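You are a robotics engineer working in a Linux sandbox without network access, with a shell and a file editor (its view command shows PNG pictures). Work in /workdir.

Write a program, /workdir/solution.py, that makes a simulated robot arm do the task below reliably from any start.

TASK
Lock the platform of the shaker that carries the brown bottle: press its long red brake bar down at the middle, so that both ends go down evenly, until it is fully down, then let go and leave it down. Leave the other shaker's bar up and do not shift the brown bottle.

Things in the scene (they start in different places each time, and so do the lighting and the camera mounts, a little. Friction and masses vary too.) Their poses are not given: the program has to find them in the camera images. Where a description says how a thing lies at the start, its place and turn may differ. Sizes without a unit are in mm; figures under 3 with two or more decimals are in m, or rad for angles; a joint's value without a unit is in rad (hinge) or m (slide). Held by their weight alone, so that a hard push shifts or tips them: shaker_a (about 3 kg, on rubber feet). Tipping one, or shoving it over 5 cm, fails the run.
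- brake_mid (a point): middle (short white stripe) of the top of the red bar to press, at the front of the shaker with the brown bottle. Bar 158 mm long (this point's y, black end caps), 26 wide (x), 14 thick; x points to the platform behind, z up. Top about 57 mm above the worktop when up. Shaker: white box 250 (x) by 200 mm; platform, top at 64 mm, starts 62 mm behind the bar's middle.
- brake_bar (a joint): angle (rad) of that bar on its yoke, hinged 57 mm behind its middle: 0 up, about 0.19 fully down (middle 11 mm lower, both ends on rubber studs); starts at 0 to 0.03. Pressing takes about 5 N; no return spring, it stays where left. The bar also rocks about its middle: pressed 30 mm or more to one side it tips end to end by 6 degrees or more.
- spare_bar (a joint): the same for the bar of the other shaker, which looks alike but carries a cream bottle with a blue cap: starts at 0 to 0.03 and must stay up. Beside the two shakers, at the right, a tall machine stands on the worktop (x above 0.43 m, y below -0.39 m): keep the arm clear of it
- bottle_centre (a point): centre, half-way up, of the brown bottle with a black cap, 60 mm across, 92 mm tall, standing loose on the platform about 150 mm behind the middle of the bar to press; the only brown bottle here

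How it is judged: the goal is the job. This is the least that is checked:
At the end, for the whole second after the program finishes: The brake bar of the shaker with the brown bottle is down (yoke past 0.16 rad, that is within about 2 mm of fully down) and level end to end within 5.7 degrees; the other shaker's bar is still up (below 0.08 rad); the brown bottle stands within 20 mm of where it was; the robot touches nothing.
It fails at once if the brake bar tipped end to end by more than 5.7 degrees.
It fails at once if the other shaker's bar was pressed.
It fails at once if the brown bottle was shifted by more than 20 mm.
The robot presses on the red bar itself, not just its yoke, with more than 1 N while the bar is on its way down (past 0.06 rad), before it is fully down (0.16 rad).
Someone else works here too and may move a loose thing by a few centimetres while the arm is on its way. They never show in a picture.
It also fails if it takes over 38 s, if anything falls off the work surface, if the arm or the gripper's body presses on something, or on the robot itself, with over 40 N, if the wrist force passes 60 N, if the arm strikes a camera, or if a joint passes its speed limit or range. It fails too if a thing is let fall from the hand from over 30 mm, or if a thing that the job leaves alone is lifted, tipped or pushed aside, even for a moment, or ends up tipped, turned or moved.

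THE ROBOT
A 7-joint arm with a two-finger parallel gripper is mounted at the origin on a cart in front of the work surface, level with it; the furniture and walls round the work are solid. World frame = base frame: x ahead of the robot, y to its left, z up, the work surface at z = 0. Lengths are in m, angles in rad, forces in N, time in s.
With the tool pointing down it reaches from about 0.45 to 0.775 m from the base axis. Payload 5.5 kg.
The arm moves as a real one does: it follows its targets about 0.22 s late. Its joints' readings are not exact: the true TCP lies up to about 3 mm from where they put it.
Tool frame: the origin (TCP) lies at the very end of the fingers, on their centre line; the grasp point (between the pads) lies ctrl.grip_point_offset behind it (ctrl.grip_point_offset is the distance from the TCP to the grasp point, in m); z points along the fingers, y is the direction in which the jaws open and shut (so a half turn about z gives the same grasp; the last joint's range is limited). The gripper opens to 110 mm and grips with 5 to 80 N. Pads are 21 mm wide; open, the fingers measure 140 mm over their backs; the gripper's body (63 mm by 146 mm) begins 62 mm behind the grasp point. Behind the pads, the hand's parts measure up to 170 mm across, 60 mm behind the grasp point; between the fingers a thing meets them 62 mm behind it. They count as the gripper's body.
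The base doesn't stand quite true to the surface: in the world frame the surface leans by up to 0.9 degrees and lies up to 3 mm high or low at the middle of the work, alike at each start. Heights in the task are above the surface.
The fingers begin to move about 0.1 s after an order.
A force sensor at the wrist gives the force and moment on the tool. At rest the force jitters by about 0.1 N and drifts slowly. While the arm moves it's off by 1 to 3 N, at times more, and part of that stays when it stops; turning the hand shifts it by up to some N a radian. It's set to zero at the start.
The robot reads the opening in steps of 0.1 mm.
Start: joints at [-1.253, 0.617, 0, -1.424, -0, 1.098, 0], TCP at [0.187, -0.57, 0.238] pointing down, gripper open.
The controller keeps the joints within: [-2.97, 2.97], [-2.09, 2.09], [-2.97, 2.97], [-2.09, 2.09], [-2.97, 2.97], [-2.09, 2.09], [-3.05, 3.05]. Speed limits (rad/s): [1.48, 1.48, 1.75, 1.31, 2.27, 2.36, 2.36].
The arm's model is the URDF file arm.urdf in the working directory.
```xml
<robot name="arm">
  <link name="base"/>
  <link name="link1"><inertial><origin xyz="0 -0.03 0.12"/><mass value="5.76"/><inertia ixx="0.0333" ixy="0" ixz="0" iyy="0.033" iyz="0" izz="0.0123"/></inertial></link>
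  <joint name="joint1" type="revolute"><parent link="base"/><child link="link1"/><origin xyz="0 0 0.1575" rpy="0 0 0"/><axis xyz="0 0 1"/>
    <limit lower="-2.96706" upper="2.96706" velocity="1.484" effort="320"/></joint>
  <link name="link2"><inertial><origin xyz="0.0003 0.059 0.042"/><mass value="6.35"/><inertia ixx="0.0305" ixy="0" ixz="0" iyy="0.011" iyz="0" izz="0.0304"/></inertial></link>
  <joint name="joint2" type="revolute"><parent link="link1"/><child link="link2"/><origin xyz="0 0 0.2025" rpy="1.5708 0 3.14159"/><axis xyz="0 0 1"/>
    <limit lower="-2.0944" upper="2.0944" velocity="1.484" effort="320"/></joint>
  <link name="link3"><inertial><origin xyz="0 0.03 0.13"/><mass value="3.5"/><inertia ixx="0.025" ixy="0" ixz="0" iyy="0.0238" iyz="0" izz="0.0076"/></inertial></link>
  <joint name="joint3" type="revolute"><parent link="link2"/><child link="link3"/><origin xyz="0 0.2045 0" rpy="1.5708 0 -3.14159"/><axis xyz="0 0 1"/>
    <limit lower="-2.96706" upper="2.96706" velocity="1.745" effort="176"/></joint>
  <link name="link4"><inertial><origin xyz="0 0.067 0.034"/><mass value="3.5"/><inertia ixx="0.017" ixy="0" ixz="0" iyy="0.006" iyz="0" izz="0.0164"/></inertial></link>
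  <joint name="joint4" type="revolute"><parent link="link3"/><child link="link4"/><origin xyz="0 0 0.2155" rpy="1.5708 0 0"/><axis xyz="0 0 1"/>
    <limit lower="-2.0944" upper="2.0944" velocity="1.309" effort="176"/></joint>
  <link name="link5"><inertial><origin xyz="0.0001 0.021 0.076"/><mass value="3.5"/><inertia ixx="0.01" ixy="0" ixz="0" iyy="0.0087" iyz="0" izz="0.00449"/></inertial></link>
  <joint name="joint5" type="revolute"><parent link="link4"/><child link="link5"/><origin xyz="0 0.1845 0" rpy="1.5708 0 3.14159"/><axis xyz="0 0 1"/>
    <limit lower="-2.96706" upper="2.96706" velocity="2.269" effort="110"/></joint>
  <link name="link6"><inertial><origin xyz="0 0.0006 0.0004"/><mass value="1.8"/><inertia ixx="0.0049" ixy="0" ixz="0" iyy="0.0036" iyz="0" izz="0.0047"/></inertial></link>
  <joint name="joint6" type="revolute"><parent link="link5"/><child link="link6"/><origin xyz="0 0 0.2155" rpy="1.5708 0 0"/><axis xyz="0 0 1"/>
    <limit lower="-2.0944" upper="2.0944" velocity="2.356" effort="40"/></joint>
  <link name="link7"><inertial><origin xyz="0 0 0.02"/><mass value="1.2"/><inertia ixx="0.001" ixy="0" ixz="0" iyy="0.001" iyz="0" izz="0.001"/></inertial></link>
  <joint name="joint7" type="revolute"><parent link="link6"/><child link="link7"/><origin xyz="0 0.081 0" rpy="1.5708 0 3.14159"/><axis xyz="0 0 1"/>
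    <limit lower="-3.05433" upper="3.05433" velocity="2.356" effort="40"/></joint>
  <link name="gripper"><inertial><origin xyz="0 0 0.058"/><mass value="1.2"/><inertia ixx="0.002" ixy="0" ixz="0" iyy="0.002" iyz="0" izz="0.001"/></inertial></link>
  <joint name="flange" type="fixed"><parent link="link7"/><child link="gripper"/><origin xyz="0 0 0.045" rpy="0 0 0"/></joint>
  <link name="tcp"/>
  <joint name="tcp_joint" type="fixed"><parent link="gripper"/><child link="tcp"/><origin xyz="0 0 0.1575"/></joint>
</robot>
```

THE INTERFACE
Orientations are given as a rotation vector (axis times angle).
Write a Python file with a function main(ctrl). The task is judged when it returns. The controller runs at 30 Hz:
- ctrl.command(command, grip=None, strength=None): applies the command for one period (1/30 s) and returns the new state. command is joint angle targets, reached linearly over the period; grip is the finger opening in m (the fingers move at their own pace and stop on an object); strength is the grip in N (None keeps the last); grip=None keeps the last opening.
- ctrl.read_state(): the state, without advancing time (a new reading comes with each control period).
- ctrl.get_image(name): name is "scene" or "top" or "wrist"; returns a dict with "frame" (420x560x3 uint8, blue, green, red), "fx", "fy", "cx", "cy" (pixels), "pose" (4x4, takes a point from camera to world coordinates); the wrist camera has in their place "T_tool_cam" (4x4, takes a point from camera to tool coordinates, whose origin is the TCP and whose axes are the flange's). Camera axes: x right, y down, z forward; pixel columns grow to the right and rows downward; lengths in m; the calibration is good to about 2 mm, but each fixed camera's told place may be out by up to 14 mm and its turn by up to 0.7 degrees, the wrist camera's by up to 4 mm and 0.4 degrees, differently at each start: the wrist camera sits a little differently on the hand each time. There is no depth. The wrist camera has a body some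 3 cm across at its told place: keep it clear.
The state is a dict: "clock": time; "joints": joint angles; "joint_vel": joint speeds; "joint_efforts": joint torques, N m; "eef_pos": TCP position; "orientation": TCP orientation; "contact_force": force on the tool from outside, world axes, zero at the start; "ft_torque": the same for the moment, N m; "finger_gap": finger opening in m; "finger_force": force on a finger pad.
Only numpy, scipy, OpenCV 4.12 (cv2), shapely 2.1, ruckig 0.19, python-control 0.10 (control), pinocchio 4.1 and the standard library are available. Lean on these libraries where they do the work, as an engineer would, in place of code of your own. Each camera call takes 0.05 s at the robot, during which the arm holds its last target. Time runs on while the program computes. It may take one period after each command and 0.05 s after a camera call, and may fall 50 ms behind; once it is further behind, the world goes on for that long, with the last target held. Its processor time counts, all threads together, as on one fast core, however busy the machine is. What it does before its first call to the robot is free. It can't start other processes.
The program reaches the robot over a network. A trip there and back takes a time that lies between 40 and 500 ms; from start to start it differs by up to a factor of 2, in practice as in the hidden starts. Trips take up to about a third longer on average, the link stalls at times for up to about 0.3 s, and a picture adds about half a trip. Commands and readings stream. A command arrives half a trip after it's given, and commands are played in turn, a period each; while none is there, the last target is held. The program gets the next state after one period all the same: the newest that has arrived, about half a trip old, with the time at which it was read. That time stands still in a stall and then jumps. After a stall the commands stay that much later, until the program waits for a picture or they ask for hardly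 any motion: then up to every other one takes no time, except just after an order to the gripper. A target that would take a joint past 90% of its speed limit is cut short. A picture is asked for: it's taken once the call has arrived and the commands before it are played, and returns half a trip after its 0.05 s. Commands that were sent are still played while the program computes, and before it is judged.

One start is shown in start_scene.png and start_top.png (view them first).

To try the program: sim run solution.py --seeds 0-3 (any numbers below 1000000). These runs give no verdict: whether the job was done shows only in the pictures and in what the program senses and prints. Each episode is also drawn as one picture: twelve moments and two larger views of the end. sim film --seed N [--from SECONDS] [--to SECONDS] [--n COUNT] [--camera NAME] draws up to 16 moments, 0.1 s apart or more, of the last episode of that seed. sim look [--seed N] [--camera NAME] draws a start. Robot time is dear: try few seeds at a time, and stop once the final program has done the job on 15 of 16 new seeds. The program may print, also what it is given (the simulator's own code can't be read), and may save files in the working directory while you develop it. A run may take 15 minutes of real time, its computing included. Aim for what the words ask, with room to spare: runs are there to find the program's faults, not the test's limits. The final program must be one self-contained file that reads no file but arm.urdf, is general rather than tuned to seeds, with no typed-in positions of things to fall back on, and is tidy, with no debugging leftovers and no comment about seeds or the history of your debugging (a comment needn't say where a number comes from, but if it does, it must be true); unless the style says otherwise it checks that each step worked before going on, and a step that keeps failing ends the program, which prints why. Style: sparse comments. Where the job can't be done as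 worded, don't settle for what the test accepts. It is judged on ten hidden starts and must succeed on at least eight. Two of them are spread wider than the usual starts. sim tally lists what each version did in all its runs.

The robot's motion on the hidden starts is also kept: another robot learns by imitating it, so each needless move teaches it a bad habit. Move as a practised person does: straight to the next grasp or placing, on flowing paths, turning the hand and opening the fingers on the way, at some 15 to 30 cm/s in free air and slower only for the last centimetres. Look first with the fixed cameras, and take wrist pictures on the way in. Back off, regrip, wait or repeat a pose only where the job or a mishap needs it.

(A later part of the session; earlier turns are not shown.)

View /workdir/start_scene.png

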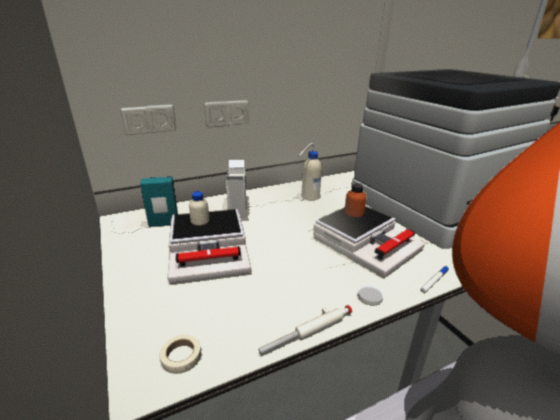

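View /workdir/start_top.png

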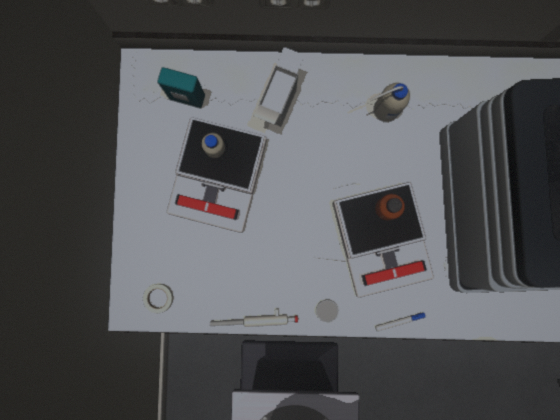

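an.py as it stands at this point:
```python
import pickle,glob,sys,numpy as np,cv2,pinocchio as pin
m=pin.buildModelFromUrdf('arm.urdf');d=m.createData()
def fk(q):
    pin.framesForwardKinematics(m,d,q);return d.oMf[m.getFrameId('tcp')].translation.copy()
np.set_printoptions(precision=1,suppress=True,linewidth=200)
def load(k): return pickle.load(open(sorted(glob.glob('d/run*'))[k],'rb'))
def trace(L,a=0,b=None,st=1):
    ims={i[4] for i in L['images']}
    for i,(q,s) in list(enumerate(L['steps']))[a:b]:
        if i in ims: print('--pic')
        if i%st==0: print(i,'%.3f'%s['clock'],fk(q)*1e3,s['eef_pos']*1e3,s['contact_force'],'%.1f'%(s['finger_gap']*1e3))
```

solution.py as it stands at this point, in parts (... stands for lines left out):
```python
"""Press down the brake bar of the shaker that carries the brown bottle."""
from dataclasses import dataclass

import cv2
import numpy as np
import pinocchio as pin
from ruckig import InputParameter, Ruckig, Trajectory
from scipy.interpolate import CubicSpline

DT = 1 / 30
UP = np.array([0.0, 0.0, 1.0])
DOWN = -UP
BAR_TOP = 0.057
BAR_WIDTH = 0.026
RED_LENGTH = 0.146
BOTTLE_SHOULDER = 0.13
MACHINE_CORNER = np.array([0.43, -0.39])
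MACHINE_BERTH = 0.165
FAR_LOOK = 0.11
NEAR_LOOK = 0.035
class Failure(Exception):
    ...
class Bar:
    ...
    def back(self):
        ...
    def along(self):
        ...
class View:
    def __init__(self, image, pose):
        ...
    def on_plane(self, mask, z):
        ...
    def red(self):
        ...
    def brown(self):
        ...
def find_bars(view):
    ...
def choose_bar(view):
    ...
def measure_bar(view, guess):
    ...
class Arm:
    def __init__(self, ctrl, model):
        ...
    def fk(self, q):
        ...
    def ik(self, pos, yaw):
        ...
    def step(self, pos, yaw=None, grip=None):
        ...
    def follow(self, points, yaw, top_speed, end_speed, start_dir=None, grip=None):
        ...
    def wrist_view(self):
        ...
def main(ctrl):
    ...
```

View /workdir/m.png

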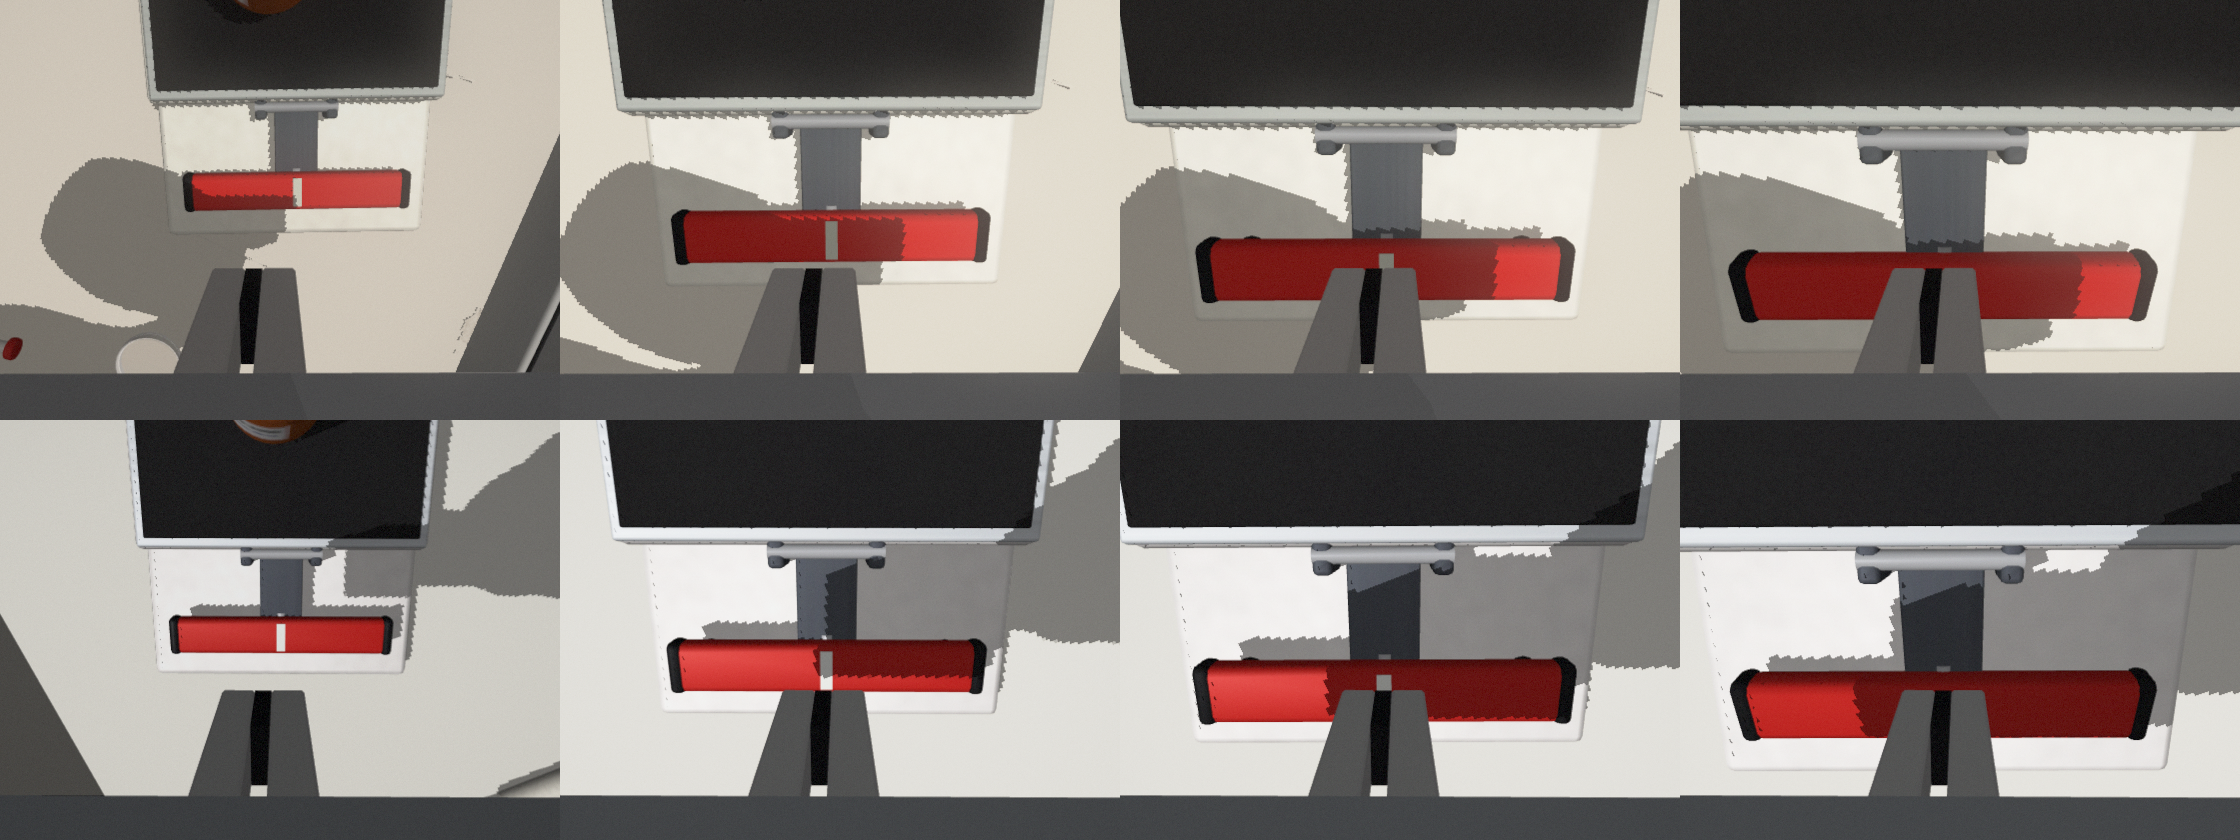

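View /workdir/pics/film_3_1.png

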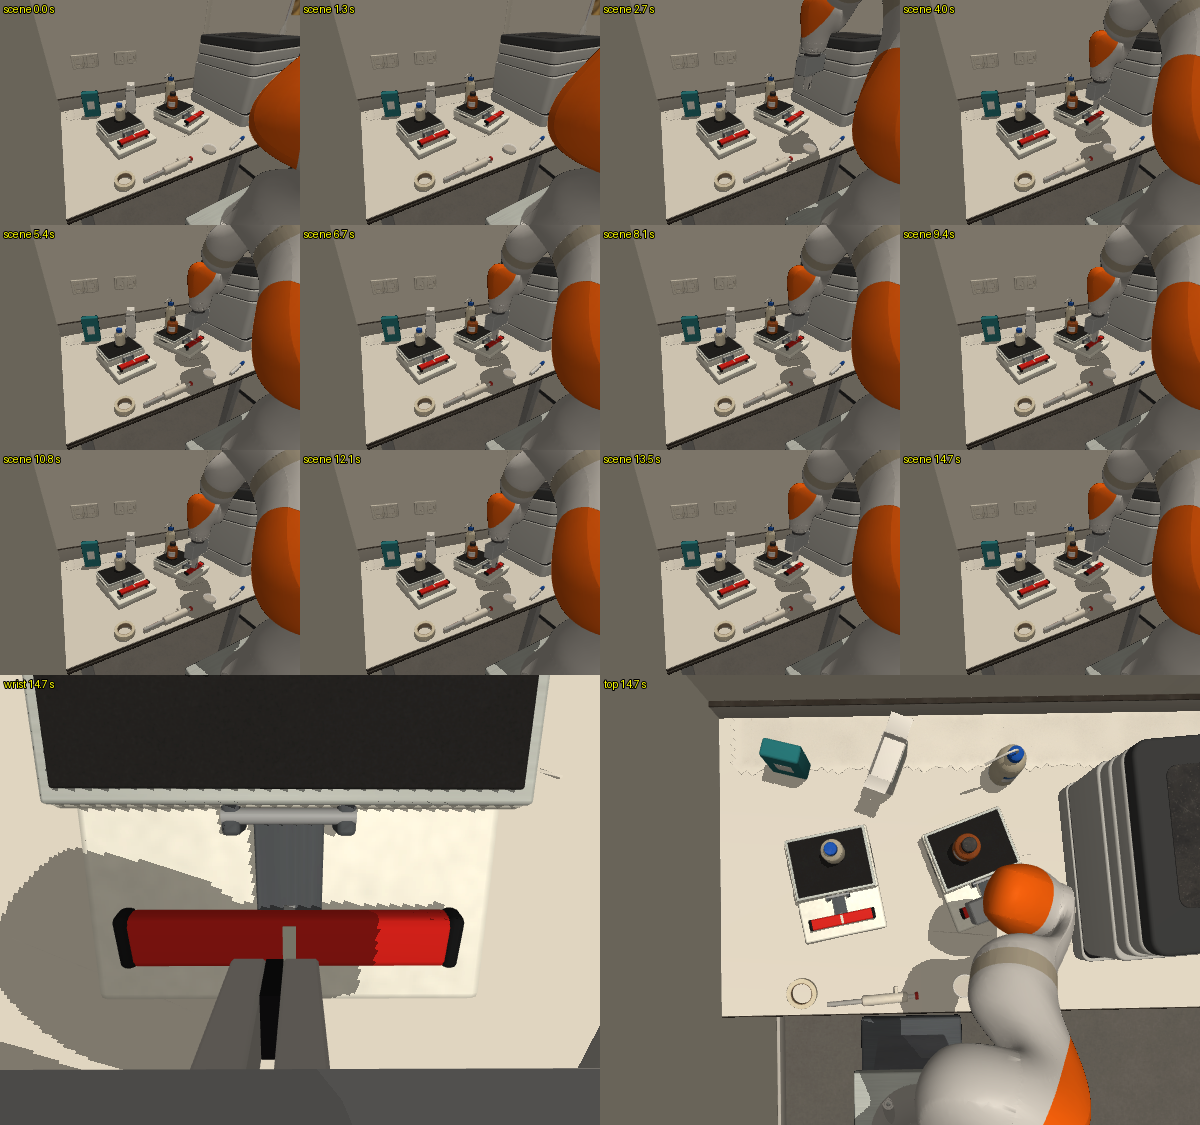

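```bash
cd /workdir; cat > solution.py <<'E'
"""Press down the brake bar of the shaker that carries the brown bottle.

The top camera picks the bar, two wrist pictures on the way in refine it, and the
closed fingertips press its middle until the force shows that it is on its studs.
"""
from dataclasses import dataclass
from itertools import combinations

import cv2
import numpy as np
import pinocchio as pin
from ruckig import InputParameter, Ruckig, Trajectory
from scipy.interpolate import CubicSpline

DT = 1 / 30
UP = np.array([0.0, 0.0, 1.0])
DOWN = -UP

BAR_TOP = 0.057
BAR_WIDTH = 0.026
RED_LENGTH = 0.146  # between the end caps
BOTTLE_SHOULDER = 0.13
MACHINE_CORNER = np.array([0.43, -0.39])
MACHINE_BERTH = 0.165

SHOULDER_HEIGHT = 0.36
HAND_LENGTH = 0.2835  # wrist centre to TCP
MIN_WRIST_REACH = 0.42  # from the shoulder; keeps the elbow within its range

# Heights of the fingertips above the bar.
FAR_LOOK = 0.11
NEAR_LOOK = 0.035
FEEL_FROM = 0.010
RETREAT = 0.06

TRAVEL_SPEED = 0.28
DESCENT_SPEED = 0.16
FEEL_SPEED = 0.016
SEAT_SPEED = 0.003

TOUCH_FORCE = 2.0
SEAT_FORCE = 11.0
FREE_STROKE = 0.006  # the bar gives at least this much under the fingertips
MAX_STROKE = 0.014
SEAT_LEAD = 0.0013  # how far the target may run ahead of the hand near the studs
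ARC_SLOPE = 0.12  # the bar's top swings forward as it goes down
MIN_DROP = 0.006
TRIES = 3


class Failure(Exception):
    pass


@dataclass
class Bar:
    mid: np.ndarray
    yaw: float

    @property
    def back(self):
        return np.array([np.cos(self.yaw), np.sin(self.yaw), 0.0])

    @property
    def along(self):
        return np.cross(UP, self.back)


class View:
    def __init__(self, image, pose):
        self.image, self.rotation, self.eye = image, pose[:3, :3], pose[:3, 3]
        smooth = cv2.GaussianBlur(image["frame"], (3, 3), 0)
        hue, sat, val = cv2.split(cv2.cvtColor(smooth, cv2.COLOR_BGR2HSV))
        self.red = ((hue <= 5) | (hue >= 172)) & (sat > 125) & (val > 45)
        self.brown = (hue >= 7) & (hue <= 18) & (sat > 140) & (val > 30)

    def on_plane(self, mask, z):
        """World points at which the rays of the masked pixels meet the height z."""
        v, u = np.nonzero(mask)
        c = self.image
        rays = np.c_[(u - c["cx"]) / c["fx"], (v - c["cy"]) / c["fy"], np.ones(len(u))]
        rays = rays @ self.rotation.T
        return self.eye + rays * ((z - self.eye[2]) / rays[:, 2:])

    def red_bars(self):
        """Each bar-shaped red patch, or pair of patches, as (bar, its points)."""
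        count, labels, stats, _ = cv2.connectedComponentsWithStats(self.red.astype(np.uint8))
        least = 6e-4 * (self.image["fx"] / (self.eye[2] - BAR_TOP)) ** 2
        patches = [self.on_plane(labels == i, BAR_TOP) for i in range(1, count)
                   if stats[i, cv2.CC_STAT_AREA] > least]
        found = []
        for points in patches + [np.vstack(pair) for pair in combinations(patches, 2)]:
            centre, size, angle = cv2.minAreaRect(points[:, :2].astype(np.float32))
            if abs(max(size) - RED_LENGTH) < 0.018 and abs(min(size) - BAR_WIDTH) < 0.010:
                yaw = np.radians(angle) + (np.pi / 2 if size[0] > size[1] else 0)
                yaw = (yaw + np.pi / 2) % np.pi - np.pi / 2
                found.append((Bar(np.r_[centre, BAR_TOP], yaw), points))
        return found


def choose_bar(view):
    """The bar that has the brown bottle behind it, or None."""
    brown = view.on_plane(view.brown, BOTTLE_SHOULDER)
    pixel_area = ((view.eye[2] - BOTTLE_SHOULDER) / view.image["fx"]) ** 2
    best, most = None, 5e-4
    for bar, _ in view.red_bars():
        behind, aside = (brown - bar.mid) @ bar.back, (brown - bar.mid) @ bar.along
        area = pixel_area * np.sum((behind > 0.06) & (behind < 0.23) & (abs(aside) < 0.11))
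        if area > most:
            best, most = bar, area
    return best


def measure_bar(view, guess):
    """The bar near the guess, with its height from its apparent length, or None."""
    for bar, points in view.red_bars():
        if np.linalg.norm(bar.mid - guess.mid) > 0.10:
            continue
        band = points[abs((points - bar.mid) @ bar.back) < BAR_WIDTH / 4]
        ends = np.percentile((band - bar.mid) @ bar.along, [0.2, 99.8])
        mid = bar.mid + ends.mean() * bar.along
        return Bar(view.eye + (mid - view.eye) * RED_LENGTH / np.ptp(ends), bar.yaw)
    return None


class Arm:
    """Streams TCP targets, fingers down and shut, the wrist camera on the yaw side."""

    def __init__(self, ctrl):
        self.ctrl = ctrl
        self.model = pin.buildModelFromUrdf("arm.urdf")
        self.data = self.model.createData()
        self.tcp = self.model.getFrameId("tcp")
        self.state = ctrl.read_state()
        self.q = np.array(self.state["joints"])
        pose = self.fk(self.q)
        self.pos = pose[:3, 3]
        self.yaw = np.arctan2(-pose[1, 0], -pose[0, 0])
        self.speed = 0.0
        self.forces = []

    def fk(self, q):
        pin.framesForwardKinematics(self.model, self.data, q)
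        return self.data.oMf[self.tcp].homogeneous.copy()

    def ik(self, pos, yaw):
        # Close to the base the wrist leans outward.
        radius = np.hypot(*pos[:2])
        rise = pos[2] + HAND_LENGTH - SHOULDER_HEIGHT
        lean = max(np.sqrt(max(MIN_WRIST_REACH**2 - rise**2, 0)) - radius, 0) / HAND_LENGTH
        goal = pin.exp3(lean * np.cross(UP, pos) / radius) @ pin.rpy.rpyToMatrix(0, np.pi, yaw)
        free = [0, 1, 3, 5, 6]
        q = self.q.copy()
        for _ in range(4):
            pose = self.fk(q)
            error = np.r_[pos - pose[:3, 3], pin.log3(goal @ pose[:3, :3].T)]
            jacobian = pin.computeFrameJacobian(self.model, self.data, q, self.tcp,
                                                pin.LOCAL_WORLD_ALIGNED)
            q[free] += np.linalg.lstsq(jacobian[:, free], error, rcond=None)[0]
        if np.linalg.norm(error) > 1e-3 or np.any(abs(q) > self.model.upperPositionLimit - 0.01):
            raise Failure(f"{np.round(pos, 3)} is out of reach")
        return q

    def step(self, pos, yaw=None):
        self.pos, self.yaw = pos, self.yaw if yaw is None else yaw
        self.q = self.ik(self.pos, self.yaw)
        self.state = self.ctrl.command(self.q, grip=0.0)
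        self.forces.append(self.state["contact_force"][2])

    def follow(self, points, yaw, top_speed, end_speed, start_dir=None, end_dir=None):
        """Run along a spline through the points, turning the hand on the way."""
        points = np.vstack([self.pos, *points])
        knots = arc_lengths(points)
        ends = tuple("natural" if d is None else (1, d) for d in (start_dir, end_dir))
        samples = CubicSpline(knots, points, bc_type=ends)(np.linspace(0, knots[-1], 300))
        arc = arc_lengths(samples)
        path = CubicSpline(arc, samples)

        plan, timing = InputParameter(1), Trajectory(1)
        plan.current_velocity = [self.speed]
        plan.target_position, plan.target_velocity = [arc[-1]], [end_speed]
        plan.max_velocity, plan.max_acceleration, plan.max_jerk = [top_speed], [0.6], [4.0]
        Ruckig(1).calculate(plan, timing)

        start_yaw = self.yaw
        for t in np.linspace(0, timing.duration, int(np.ceil(timing.duration / DT)) + 1)[1:]:
            s = timing.at_time(t)[0][0]
            u = s / arc[-1]
            self.step(path(s), start_yaw + (yaw - start_yaw) * u * u * (3 - 2 * u))
        self.speed = end_speed

    def rise_to(self, z):
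        self.speed = min(self.speed, FEEL_SPEED)
        self.follow([np.r_[self.pos[:2], z]], self.yaw, DESCENT_SPEED, 0.0)
        for _ in range(5):
            self.step(self.pos)

    def wrist_view(self):
        before = self.state
        image = self.ctrl.get_image("wrist")
        self.state = after = self.ctrl.read_state()
        # The call lasts 0.05 s plus one and a half trips; the picture is one trip in.
        span = max(after["clock"] - before["clock"], 0.05)
        share = (span - 0.05) / 1.5 / span
        q = (1 - share) * np.array(before["joints"]) + share * np.array(after["joints"])
        return View(image, self.fk(q) @ image["T_tool_cam"])


def arc_lengths(points):
    return np.r_[0, np.cumsum(np.linalg.norm(np.diff(points, axis=0), axis=1))]


def find_target(ctrl):
    for _ in range(TRIES):
        image = ctrl.get_image("top")
        bar = choose_bar(View(image, image["pose"]))
        if bar is not None:
            return bar
    raise Failure("the top camera shows no red bar with a brown bottle behind it")


def look(arm, guess):
    """Measure the bar with the wrist camera, from higher up if it is not in full view."""
    for attempt in range(TRIES):
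        if attempt:
            arm.rise_to(arm.pos[2] + 0.05)
        bar = measure_bar(arm.wrist_view(), guess)
        if bar is not None:
            return bar
    raise Failure("the wrist camera does not find the bar")


def close_in(arm, bar):
    """Descend to just above the bar's middle, following it if it has been moved."""
    for _ in range(TRIES + 1):
        goal = bar.mid + NEAR_LOOK * UP
        start_dir = DOWN if arm.speed else None
        end_dir = DOWN if arm.pos[2] - goal[2] > 0.02 else None
        arm.follow([goal], bar.yaw, DESCENT_SPEED, 0.04 if end_dir is DOWN else 0.0,
                   start_dir, end_dir)
        bar = look(arm, bar)
        if np.linalg.norm((bar.mid - arm.pos)[:2]) < 0.015:
            if arm.state["finger_gap"] > 0.005:
                raise Failure("the fingers did not shut")
            arm.follow([bar.mid + FEEL_FROM * UP], bar.yaw, 0.06, FEEL_SPEED, DOWN, DOWN)
            return bar
    raise Failure("the bar does not stay in place")


def press(arm, bar, sure_stroke):
    """Push down until the force rises on the studs; return whether it did.

    The readings come late and the studs are stiff, so the target goes at FEEL_SPEED only
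    to within sure_stroke of the lowest height seen free of contact, and creeps from there.
    """
    start = arm.pos
    baseline = np.median(arm.forces[-12:])
    free_z = arm.state["eef_pos"][2]
    z, touching = start[2], 0
    deadline = arm.state["clock"] + 8.0
    while arm.state["clock"] < deadline:
        hand_z = arm.state["eef_pos"][2]
        force = arm.forces[-1] - baseline
        if force > SEAT_FORCE:
            arm.pos = np.r_[arm.pos[:2], hand_z]
            return True
        if force > TOUCH_FORCE:
            touching += 1
        elif touching < 3:
            touching, free_z = 0, hand_z
        if hand_z < max(free_z, bar.mid[2] - 0.008) - MAX_STROKE:
            break
        quick = max(z - FEEL_SPEED * DT, free_z - sure_stroke)
        creep = max(z - SEAT_SPEED * DT, hand_z - SEAT_LEAD)
        z = min(z, quick, creep)
        swing = ARC_SLOPE * max(free_z - hand_z, 0)
        arm.step(np.r_[start[:2], z] - swing * bar.back)
    return False


def lock_platform(ctrl):
    arm = Arm(ctrl)
    bar = find_target(ctrl)
    berth = MACHINE_CORNER * (1 - MACHINE_BERTH / np.linalg.norm(MACHINE_CORNER))
    arm.follow([np.r_[berth, arm.pos[2]], bar.mid + FAR_LOOK * UP], bar.yaw,
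               TRAVEL_SPEED, 0.08, end_dir=DOWN)
    bar = look(arm, bar)

    top_when_up = None
    for attempt in range(TRIES):
        bar = close_in(arm, bar)
        top_when_up = top_when_up or bar.mid[2]
        # After a first press the bar may have no stroke left.
        seated = press(arm, bar, 0.0 if attempt else FREE_STROKE)
        arm.rise_to(bar.mid[2] + RETREAT)
        bar = look(arm, bar)
        drop = top_when_up - bar.mid[2]
        if seated and drop > MIN_DROP:
            return drop
        print(f"Press {attempt + 1}: studs felt: {seated}, bar {drop * 1e3:.1f} mm lower.")
    raise Failure("the bar does not go down")


def main(ctrl):
    try:
        drop = lock_platform(ctrl)
        print(f"Done: the bar is on its studs, {drop * 1e3:.1f} mm lower.")
    except Failure as failure:
        print(f"Stopped: {failure}.")
E
cat > vis.py <<'E'
from an import *
import solution as S, time
def pose(q):
    pin.framesForwardKinematics(m,d,q);return d.oMf[m.getFrameId('tcp')].homogeneous.copy()
def show(k):
    L=load(k)
    for n,im,a,b,i in L['images']:
        t=time.process_time()
        if n=='top': g=S.choose_bar(S.View(im,im['pose'])); print('top',g.mid*1e3,time.process_time()-t); continue
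        span=b['clock']-a['clock']; out=[]
        for sh in ((span-.05)/1.5/span,1-(span-.05)/3/span,1):
            r=S.measure_bar(S.View(im,pose((1-sh)*a['joints']+sh*b['joints'])@im['T_tool_cam']),g); out.append(r and r.mid*1e3)
        print(i,*out,'%.3f'%((time.process_time()-t)/3))
    F=np.array([s['contact_force'][2] for q,s in L['steps']]);Z=np.array([s['eef_pos'][2] for q,s in L['steps']])*1e3
    i=np.argmax((F>3)&(Z<70));j=np.argmax(F>10);print('touch',Z[i],'seat',Z[j],'plateau',np.median(F[i:j]))
if __name__=='__main__':
    for k in sys.argv[1:]: show(int(k))
E
python vis.py 0 1
for s in $(seq 10 33); do sim look --seed $s --camera top >/dev/null; done; ls pics
```

```text
top [ 548.6 -160.5   57. ] 0.011255338000000004
83 [ 550.  -180.1   51. ] [ 553.6 -178.6   44.6] [ 556.6 -177.3   38.8] 0.006
105 [ 553.5 -177.6   51.5] [ 553.6 -178.6   47.1] [ 553.7 -179.5   43.2] 0.007
136 [ 554.4 -177.8   50.5] [ 554.4 -177.8   50.5] [ 554.4 -177.8   50.5] 0.008
327 [ 555.5 -177.2   41.3] [ 555.6 -177.2   41.3] [ 555.6 -177.2   41.3] 0.010
372 [ 554.3 -177.7   40.8] [ 554.3 -177.7   40.9] [ 554.3 -177.7   40.9] 0.008
touch 52.375274616529545 seat 44.509569254241924 plateau 6.482031020087892
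top [572.  265.8  57. ] 0.00735730999999995
121 [556.5 256.7  54.4] [557.3 258.6  47.1] [558.  260.4  40. ] 0.006
143 [557.7 259.   54.3] [556.8 258.5  49.9] [556.  258.   45.9] 0.007
174 [557.4 258.8  52.6] [557.4 258.8  52.6] [557.4 258.8  52.6] 0.007
348 [558.5 258.6  43.6] [558.5 258.6  43.6] [558.5 258.6  43.6] 0.007
393 [557.7 258.6  43.4] [557.7 258.6  43.5] [557.7 258.6  43.6] 0.006
touch 55.59914999724789 seat 47.69258061475619 plateau 6.078071934273389
film_1_1.png
film_3_1.png
film_3_2.png
look_1.png
look_10.png
look_11.png
look_12.png
look_13.png
look_14.png
look_15.png
look_16.png
look_17.png
look_18.png
look_19.png
look_2.png
look_20.png
look_21.png
look_22.png
look_23.png
look_24.png
look_25.png
look_26.png
look_27.png
look_28.png
look_29.png
look_3.png
look_30.png
look_31.png
look_32.png
look_4.png
look_5.png
look_6.png
look_7.png
look_8.png
look_9.png
```

```bash
cd /workdir; sed -i 's/^RED_LENGTH = 0.146/RED_LENGTH = 0.144/' solution.py; python -c "
from an import *
import solution as S
c=load(0)['images'][0][1];T=[]
for i in range(9,33):
    f=cv2.imread(f'pics/look_{i}.png');c=dict(c,frame=f);v=S.View(c,c['pose']);b=S.choose_bar(v)
    br=v.on_plane(v.brown,.13)
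    print(i+1,[(x.mid[:2]*1e3,round(np.degrees(x.yaw)),int(np.sum(np.linalg.norm((br-x.mid-.145*x.back)[:,:2],axis=1)<.11))) for x,_ in v.red_bars()], np.median(v.hsv[v.brown],0) if 0 else '', np.percentile(cv2.cvtColor(f,cv2.COLOR_BGR2HSV)[v.brown],50,axis=0))
    q=np.linalg.inv(c['pose'])@np.r_[b.mid,1];f=f.copy();cv2.circle(f,(int(c['fx']*q[0]/q[2]+c['cx']),int(c['fy']*q[1]/q[2]+c['cy'])),8,(0,255,0),2);T.append(f[80:340,100:470])
cv2.imwrite('m.png',np.vstack([np.hstack(T[i:i+6]) for i in range(0,24,6)]))"
```

View /workdir/m.png

```text
10 [(array([ 536.3, -114.6]), 31, 0), (array([517.7, 254.8]), -13, 183)]  [  9. 153. 103.]
11 [(array([534.3, 257. ]), -36, 379), (array([ 423.9, -106.4]), -37, 0)]  [ 10. 197.  63.]
12 [(array([ 525.8, -129.2]), 6, 411), (array([496.1, 297.1]), -24, 0)]  [ 11. 201.  75.]
13 [(array([544.7, 326.1]), -8, 0), (array([ 464.9, -204.2]), -6, 191)]  [  9. 151.  91.]
14 [(array([ 598.8, -129.7]), 39, 443), (array([421.7, 258.7]), 23, 0)]  [ 11. 199.  79.]
15 [(array([452.1, 267.5]), -30, 116), (array([ 433.2, -111.7]), -22, 0)]  [  9. 148. 110.]
16 [(array([495.7, 286.8]), 15, 0), (array([ 500.8, -115.9]), -5, 408)]  [ 11.  200.   80.5]
17 [(array([464.4, 216.7]), 9, 237), (array([431.7, -65.2]), 18, 0)]  [  9. 157.  82.]
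18 [(array([557.8, 196.6]), 2, 0), (array([ 451. , -156.7]), -7, 435)]  [ 11. 199.  72.]
19 [(array([466.9, -56. ]), -11, 332), (array([381.3, 183.2]), 12, 0)]  [ 10. 185.  79.]
20 [(array([495.8, 248.6]), 26, 0), (array([ 416.8, -139.5]), -15, 27)]  [  9. 147. 123.]
Traceback (most recent call last):
  File "<string>", line 9, in <module>
    q=np.linalg.inv(c['pose'])@np.r_[b.mid,1];f=f.copy();cv2.circle(f,(int(c['fx']*q[0]/q[2]+c['cx']),int(c['fy']*q[1]/q[2]+c['cy'])),8,(0,255,0),2);T.append(f[80:340,100:470])
                                     ^^^^^
AttributeError: 'NoneType' object has no attribute 'mid'
```

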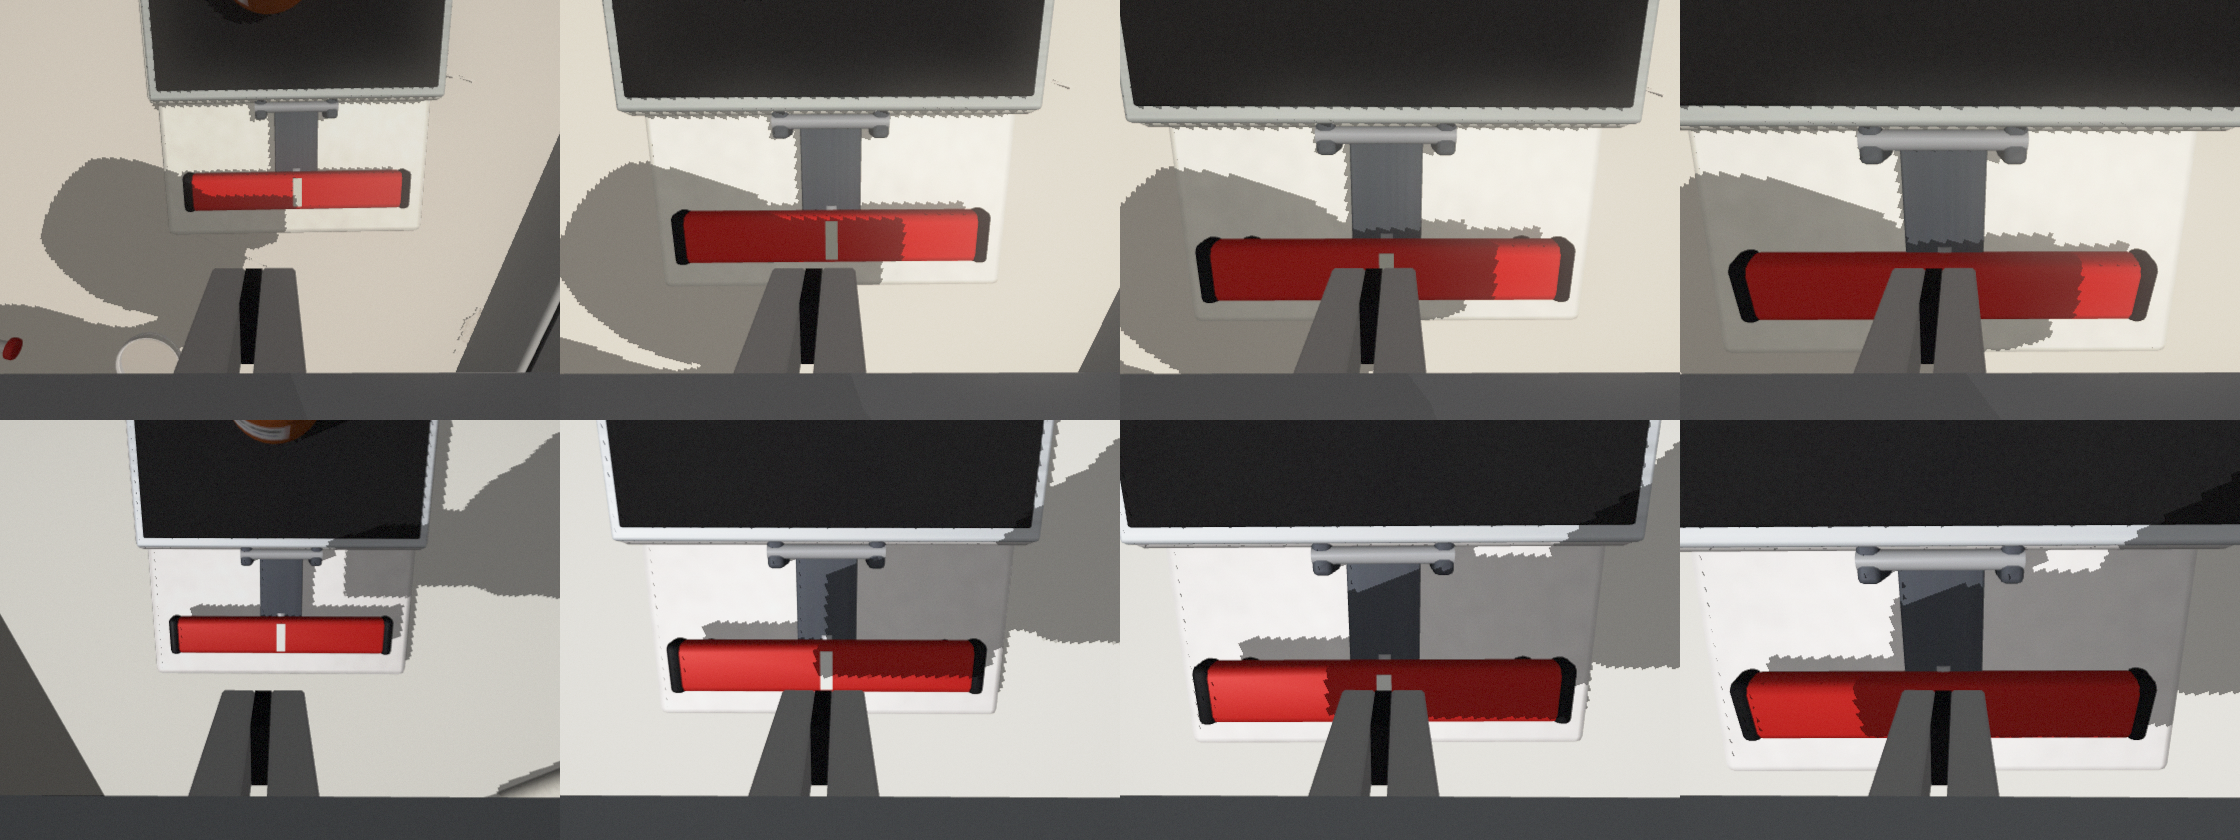

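```bash
cd /workdir; python -c "
from an import *
import solution as S
c=load(0)['images'][0][1];T=[]
for i in range(9,33):
    f=cv2.imread(f'pics/look_{i}.png');c=dict(c,frame=f);v=S.View(c,c['pose'])
    hsv=cv2.cvtColor(cv2.GaussianBlur(f,(3,3),0),cv2.COLOR_BGR2HSV).astype(int);h,s,val=hsv[...,0],hsv[...,1],hsv[...,2]
    out=[]
    for x,_ in v.red_bars():
        r=[]
        for th in (60,80,100,120):
            br=v.on_plane((h>=6)&(h<=16)&(s>th)&(val>40),.13)-x.mid
            r.append(int(np.sum((br@x.back>.06)&(br@x.back<.23)&(abs(br@x.along)<.11))))
        out.append(r)
    R=hsv[v.red];R[:,0]=(R[:,0]+90)%180-90
    print(i+1,out,'red',np.median(R,0))
    T.append(f[80:340,100:470])
cv2.imwrite('m.png',np.vstack([np.hstack(T[i:i+6]) for i in range(0,24,6)]))"
```

View /workdir/m.png

```text
10 [[0, 0, 0, 0], [428, 384, 329, 281]] red [  0. 170. 154.]
11 [[411, 402, 392, 377], [0, 0, 0, 0]] red [  1. 213. 128.]
12 [[405, 395, 390, 382], [0, 0, 0, 0]] red [  0. 190. 150.]
13 [[0, 0, 0, 0], [486, 439, 392, 305]] red [  0. 171. 160.]
14 [[473, 466, 457, 445], [0, 0, 0, 0]] red [  1. 208. 163.]
15 [[422, 369, 314, 241], [0, 0, 0, 0]] red [  0. 154. 163.]
16 [[0, 0, 0, 0], [432, 425, 416, 401]] red [  1. 206. 164.]
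17 [[480, 432, 384, 312], [0, 0, 0, 0]] red [  1. 180. 142.]
18 [[0, 0, 0, 0], [442, 437, 429, 421]] red [  1. 203. 133.]
19 [[405, 394, 377, 355], [0, 0, 0, 0]] red [  0. 169. 140.]
20 [[0, 0, 0, 0], [368, 279, 146, 76]] red [  1. 171. 132.]
21 [[0, 0, 0, 0], [404, 351, 276, 173]] red [  0. 169. 137.]
22 [[0, 0, 0, 0], [452, 436, 420, 411]] red [  1. 190. 164.]
23 [[0, 0, 0, 0], [414, 411, 404, 394]] red [  1. 216. 123.]
24 [[414, 408, 401, 391], [0, 0, 0, 0]] red [  0. 194. 153.]
25 [[0, 0, 0, 0], [473, 436, 386, 323]] red [  1. 181. 154.]
26 [[453, 438, 412, 377], [0, 0, 0, 0]] red [  0. 177. 154.]
27 [[0, 0, 0, 0], [373, 365, 357, 353]] red [  1. 214. 147.]
28 [[0, 0, 0, 0], [403, 401, 392, 378]] red [  0. 203. 154.]
29 [[436, 425, 418, 407], [0, 0, 0, 0]] red [  1. 212. 154.]
30 [[0, 0, 0, 0], [427, 403, 359, 305]] red [  0. 187. 136.]
31 [[0, 0, 0, 0], [377, 369, 359, 357]] red [  1. 182. 162.]
32 [[0, 0, 0, 0], [373, 367, 363, 353]] red [  1. 194. 142.]
33 [[402, 399, 392, 387], [0, 0, 0, 0]] red [  0. 211. 144.]
```

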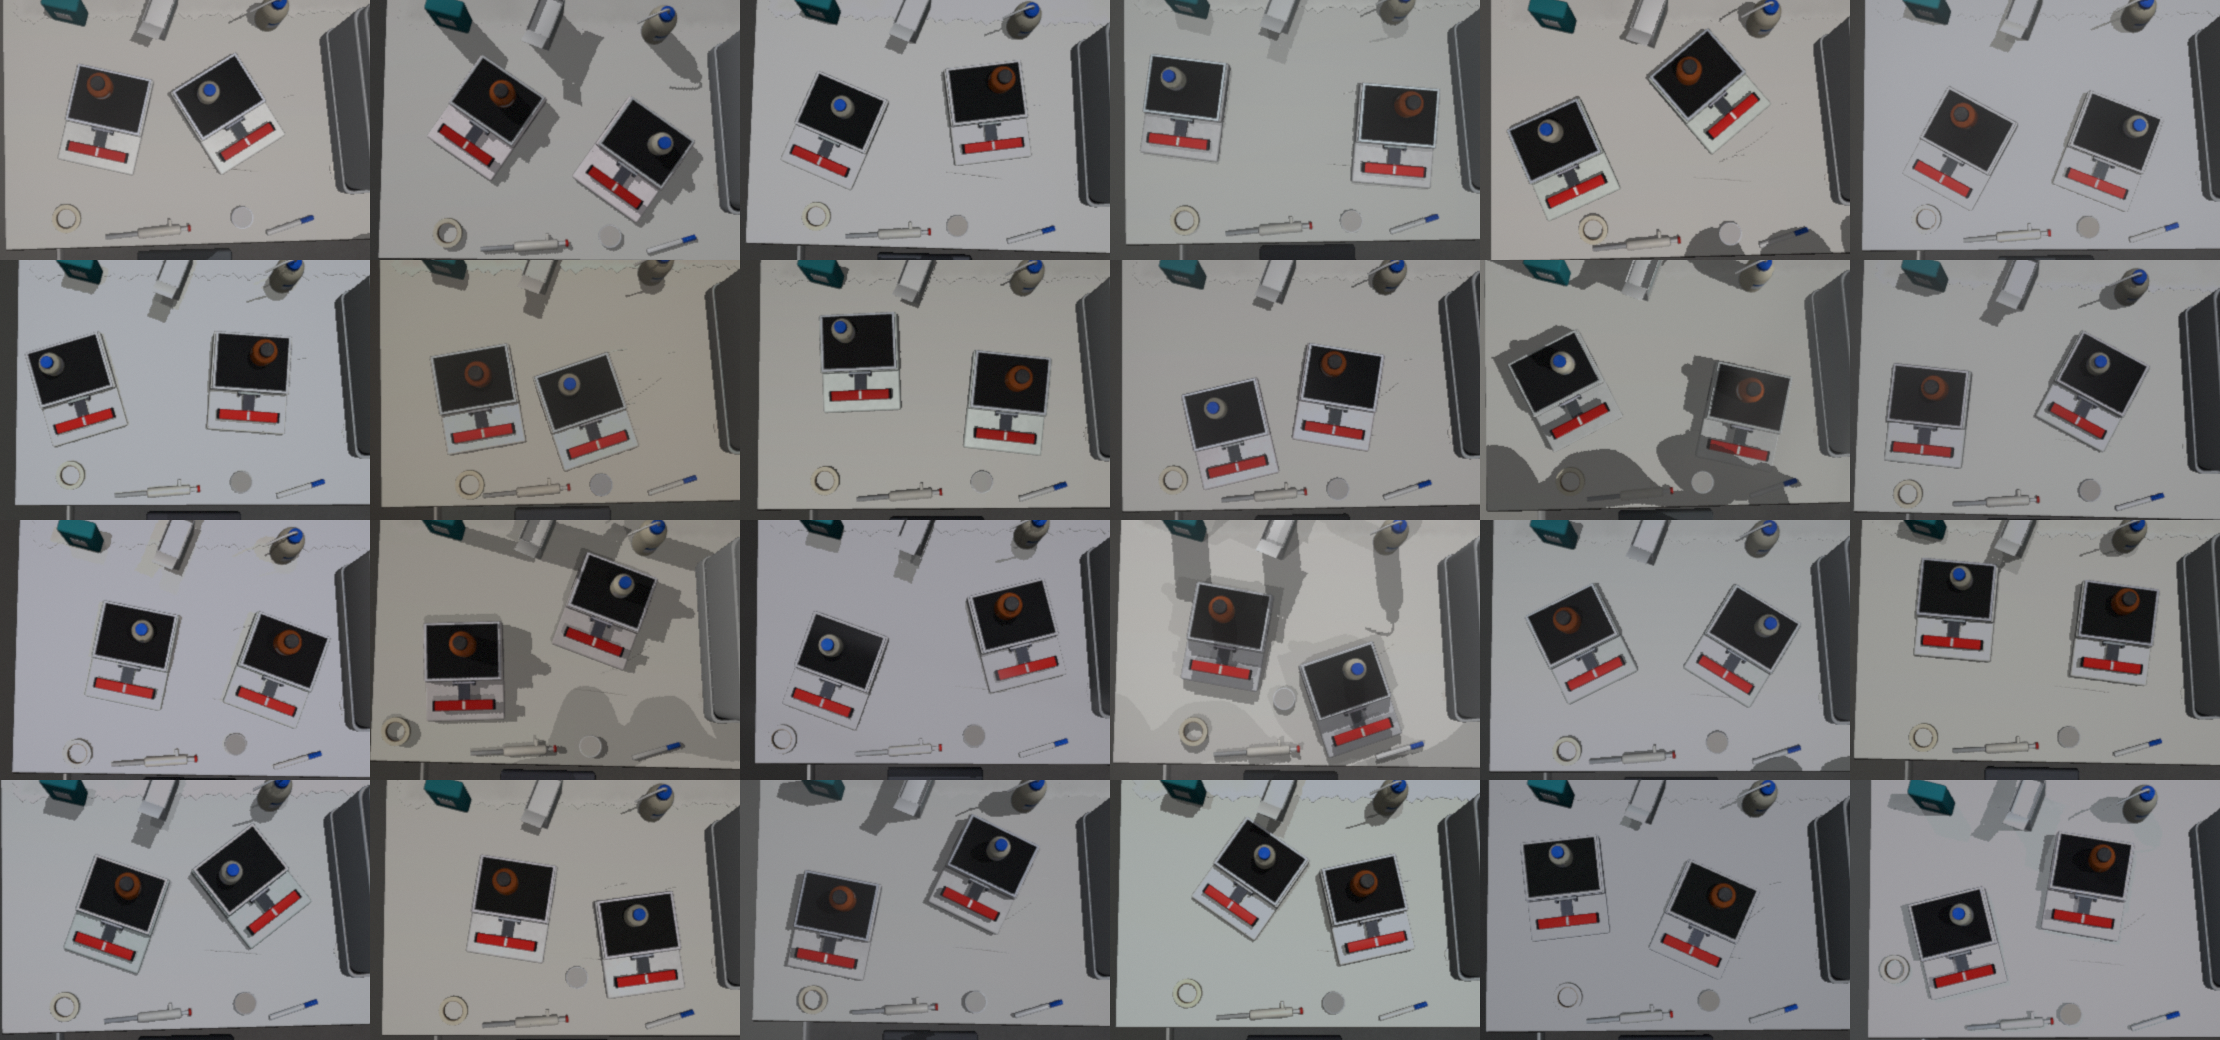

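```bash
cd /workdir; python - <<'E'
s=open('solution.py').read()
s=s.replace('''        self.red = ((hue <= 5) | (hue >= 172)) & (sat > 125) & (val > 45)
        self.brown = (hue >= 7) & (hue <= 18) & (sat > 140) & (val > 30)
''','''        chroma = np.ptp(smooth, axis=2)  # glare does not wash it out
        self.red = ((hue <= 5) | (hue >= 172)) & (sat > 80) & (chroma > 35)
        self.brown = (hue >= 6) & (hue <= 16) & (sat > 65) & (chroma > 18)
''').replace("hue, sat, val = cv2.split","hue, sat, _ = cv2.split").replace("np.ptp(smooth, axis=2)","np.ptp(cv2.split(smooth), axis=0)")
open('solution.py','w').write(s)
E
python -c "
from an import *
import solution as S
c=load(0)['images'][0][1]
for i in [1,2,3,4,5,6]+list(range(9,33)):
    f=cv2.imread(f'pics/look_{i}.png');c=dict(c,frame=f);v=S.View(c,c['pose']);b=S.choose_bar(v);br=v.on_plane(v.brown,.13)
    print(i,b.mid[:2]*1e3,[(int(np.sum(np.linalg.norm((br-x.mid-.145*x.back)[:,:2],axis=1)<.11)),np.array(cv2.minAreaRect(p[:,:2].astype('f'))[1])*1e3) for x,p in v.red_bars()])
"; python vis.py 0 1; cat solution.py wrap.txt > dev.py; sim run dev.py --seeds 13-14;  sim run dev.py --seeds 20
```

```text
1 [ 548.2 -160.4] [(435, array([ 26.1, 146.8])), (0, array([ 27.1, 148.5]))]
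2 [539.1 262.5] [(440, array([144.2,  25. ])), (0, array([144.4,  24.9]))]
3 [504.9 -93.6] [(409, array([145.2,  24.7])), (0, array([142.7,  22.1]))]
4 [442.5 348.5] [(0, array([ 26.2, 146.7])), (497, array([148.1,  26.4]))]
5 [ 481.3 -170.7] [(430, array([ 25.8, 143.8])), (0, array([145. ,  24.5]))]
6 [457.9 182. ] [(0, array([ 25.4, 142.8])), (345, array([ 25.8, 143.6]))]
9 [517.5 254.6] [(0, array([ 24.7, 142.3])), (397, array([143.4,  24.7]))]
10 [534.1 257.2] [(421, array([145.8,  26.4])), (0, array([147.4,  25.9]))]
11 [ 525.5 -129.2] [(0, array([143.9,  25.4])), (444, array([ 24.2, 143.5]))]
12 [ 464.5 -204. ] [(0, array([145.5,  25.6])), (431, array([146.7,  25.2]))]
13 [ 598.5 -130.4] [(485, array([ 26.6, 145.8])), (0, array([ 26.7, 148.7]))]
14 [452.1 267.6] [(386, array([146.4,  26. ])), (0, array([147.1,  25.7]))]
15 [ 500.5 -116.7] [(0, array([ 26.4, 144.5])), (450, array([143.5,  26.9]))]
16 [464.  216.7] [(409, array([ 26.4, 147. ])), (0, array([ 26.3, 146.5]))]
17 [ 450.6 -157.2] [(0, array([ 24.9, 141.1])), (464, array([144.2,  24.9]))]
18 [466.7 -55.9] [(387, array([143. ,  24.6])), (0, array([ 24.2, 142.9]))]
19 [ 416.2 -139.5] [(0, array([ 25.8, 146.2])), (343, array([141.9,  24.4]))]
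20 [426.6 317.9] [(0, array([142.8,  25.3])), (353, array([142.5,  24.8]))]
21 [ 437.1 -159.9] [(0, array([144.2,  25.9])), (444, array([144.7,  25.8]))]
22 [435.9 264.9] [(0, array([143.6,  25.6])), (451, array([ 26.5, 143.2]))]
23 [ 518.  -212.3] [(467, array([ 26.6, 145.1])), (0, array([146.3,  26.6]))]
24 [522.3 221.7] [(433, array([144.8,  26.9])), (0, array([ 27. , 143.2]))]
25 [512.2 210.8] [(409, array([ 25.3, 145. ])), (0, array([144.8,  25.2]))]
26 [ 525.  -150.5] [(0, array([144.1,  26.5])), (455, array([142.5,  26.4]))]
27 [482. 238.] [(0, array([ 26.5, 145.4])), (425, array([147.2,  26.6]))]
28 [490.9 160.1] [(0, array([ 26.3, 145.7])), (442, array([145.5,  25.9]))]
29 [453.  283.2] [(0, array([142.8,  25.9])), (378, array([143.7,  25.9]))]
30 [ 485.1 -160.3] [(0, array([144.9,  26.6])), (448, array([ 26.5, 143.5]))]
31 [466.4 -25.3] [(0, array([ 25.6, 145.4])), (412, array([145. ,  25.3]))]
32 [542.7 -79.7] [(454, array([145.5,  26.1])), (0, array([ 25. , 145.2]))]
top [ 548.2 -160.4   57. ] 0.007645675000000018
83 [ 551.1 -180.    55.6] [ 554.6 -178.5   49.1] [ 557.7 -177.1   43.3] 0.005
105 [ 554.6 -177.6   54.6] [ 554.7 -178.6   50.2] [ 554.8 -179.4   46.2] 0.006
136 [ 555.3 -177.7   52.9] [ 555.3 -177.7   52.9] [ 555.3 -177.7   52.9] 0.006
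327 [ 556.4 -177.1   43.4] [ 556.4 -177.1   43.4] [ 556.4 -177.1   43.4] 0.006
372 [ 555.6 -177.5   43.7] [ 555.6 -177.5   43.7] [ 555.6 -177.5   43.8] 0.006
touch 52.375274616529545 seat 44.509569254241924 plateau 6.482031020087892
top [571.5 266.   57. ] 0.006659748999999993
121 [556.8 256.6  58.1] [557.6 258.5  50.8] [558.3 260.3  43.7] 0.005
143 [558.4 258.7  56.8] [557.5 258.2  52.3] [556.7 257.7  48.3] 0.006
174 [558.  258.5  54.7] [558.  258.5  54.7] [558.  258.5  54.7] 0.006
348 [559.2 258.2  45.4] [559.2 258.2  45.4] [559.2 258.2  45.4] 0.007
393 [558.3 258.2  45.7] [558.3 258.2  45.8] [558.3 258.2  45.8] 0.006
touch 55.59914999724789 seat 47.69258061475619 plateau 6.078071934273389
seed 13: ran (9.22 s)
  peaks (forces smoothed over 0.04 s; joint_speed as a share of its limit): {'wrist_N': 17.44, 'joint_speed': 0.53}
  printed:
    Done: the bar is on its studs, 12.5 mm lower.
    d/run_1799213231121777603.pkl
seed 14: ran (10.48 s)
  peaks (forces smoothed over 0.04 s; joint_speed as a share of its limit): {'wrist_N': 17.46, 'joint_speed': 0.54}
  printed:
    Done: the bar is on its studs, 13.0 mm lower.
    d/run_1799213232042094164.pkl
seed 13 drawn, picture: /workdir/pics/film_5_13.png
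seed 14 drawn, picture: /workdir/pics/film_5_14.png
2 run
seed 20: ran (9.47 s)
  peaks (forces smoothed over 0.04 s; joint_speed as a share of its limit): {'wrist_N': 20.83, 'joint_speed': 0.5}
  printed:
    Done: the bar is on its studs, 11.1 mm lower.
    d/run_1799213244671486244.pkl
seed 20 drawn, picture: /workdir/pics/film_6_20.png
1 run
```

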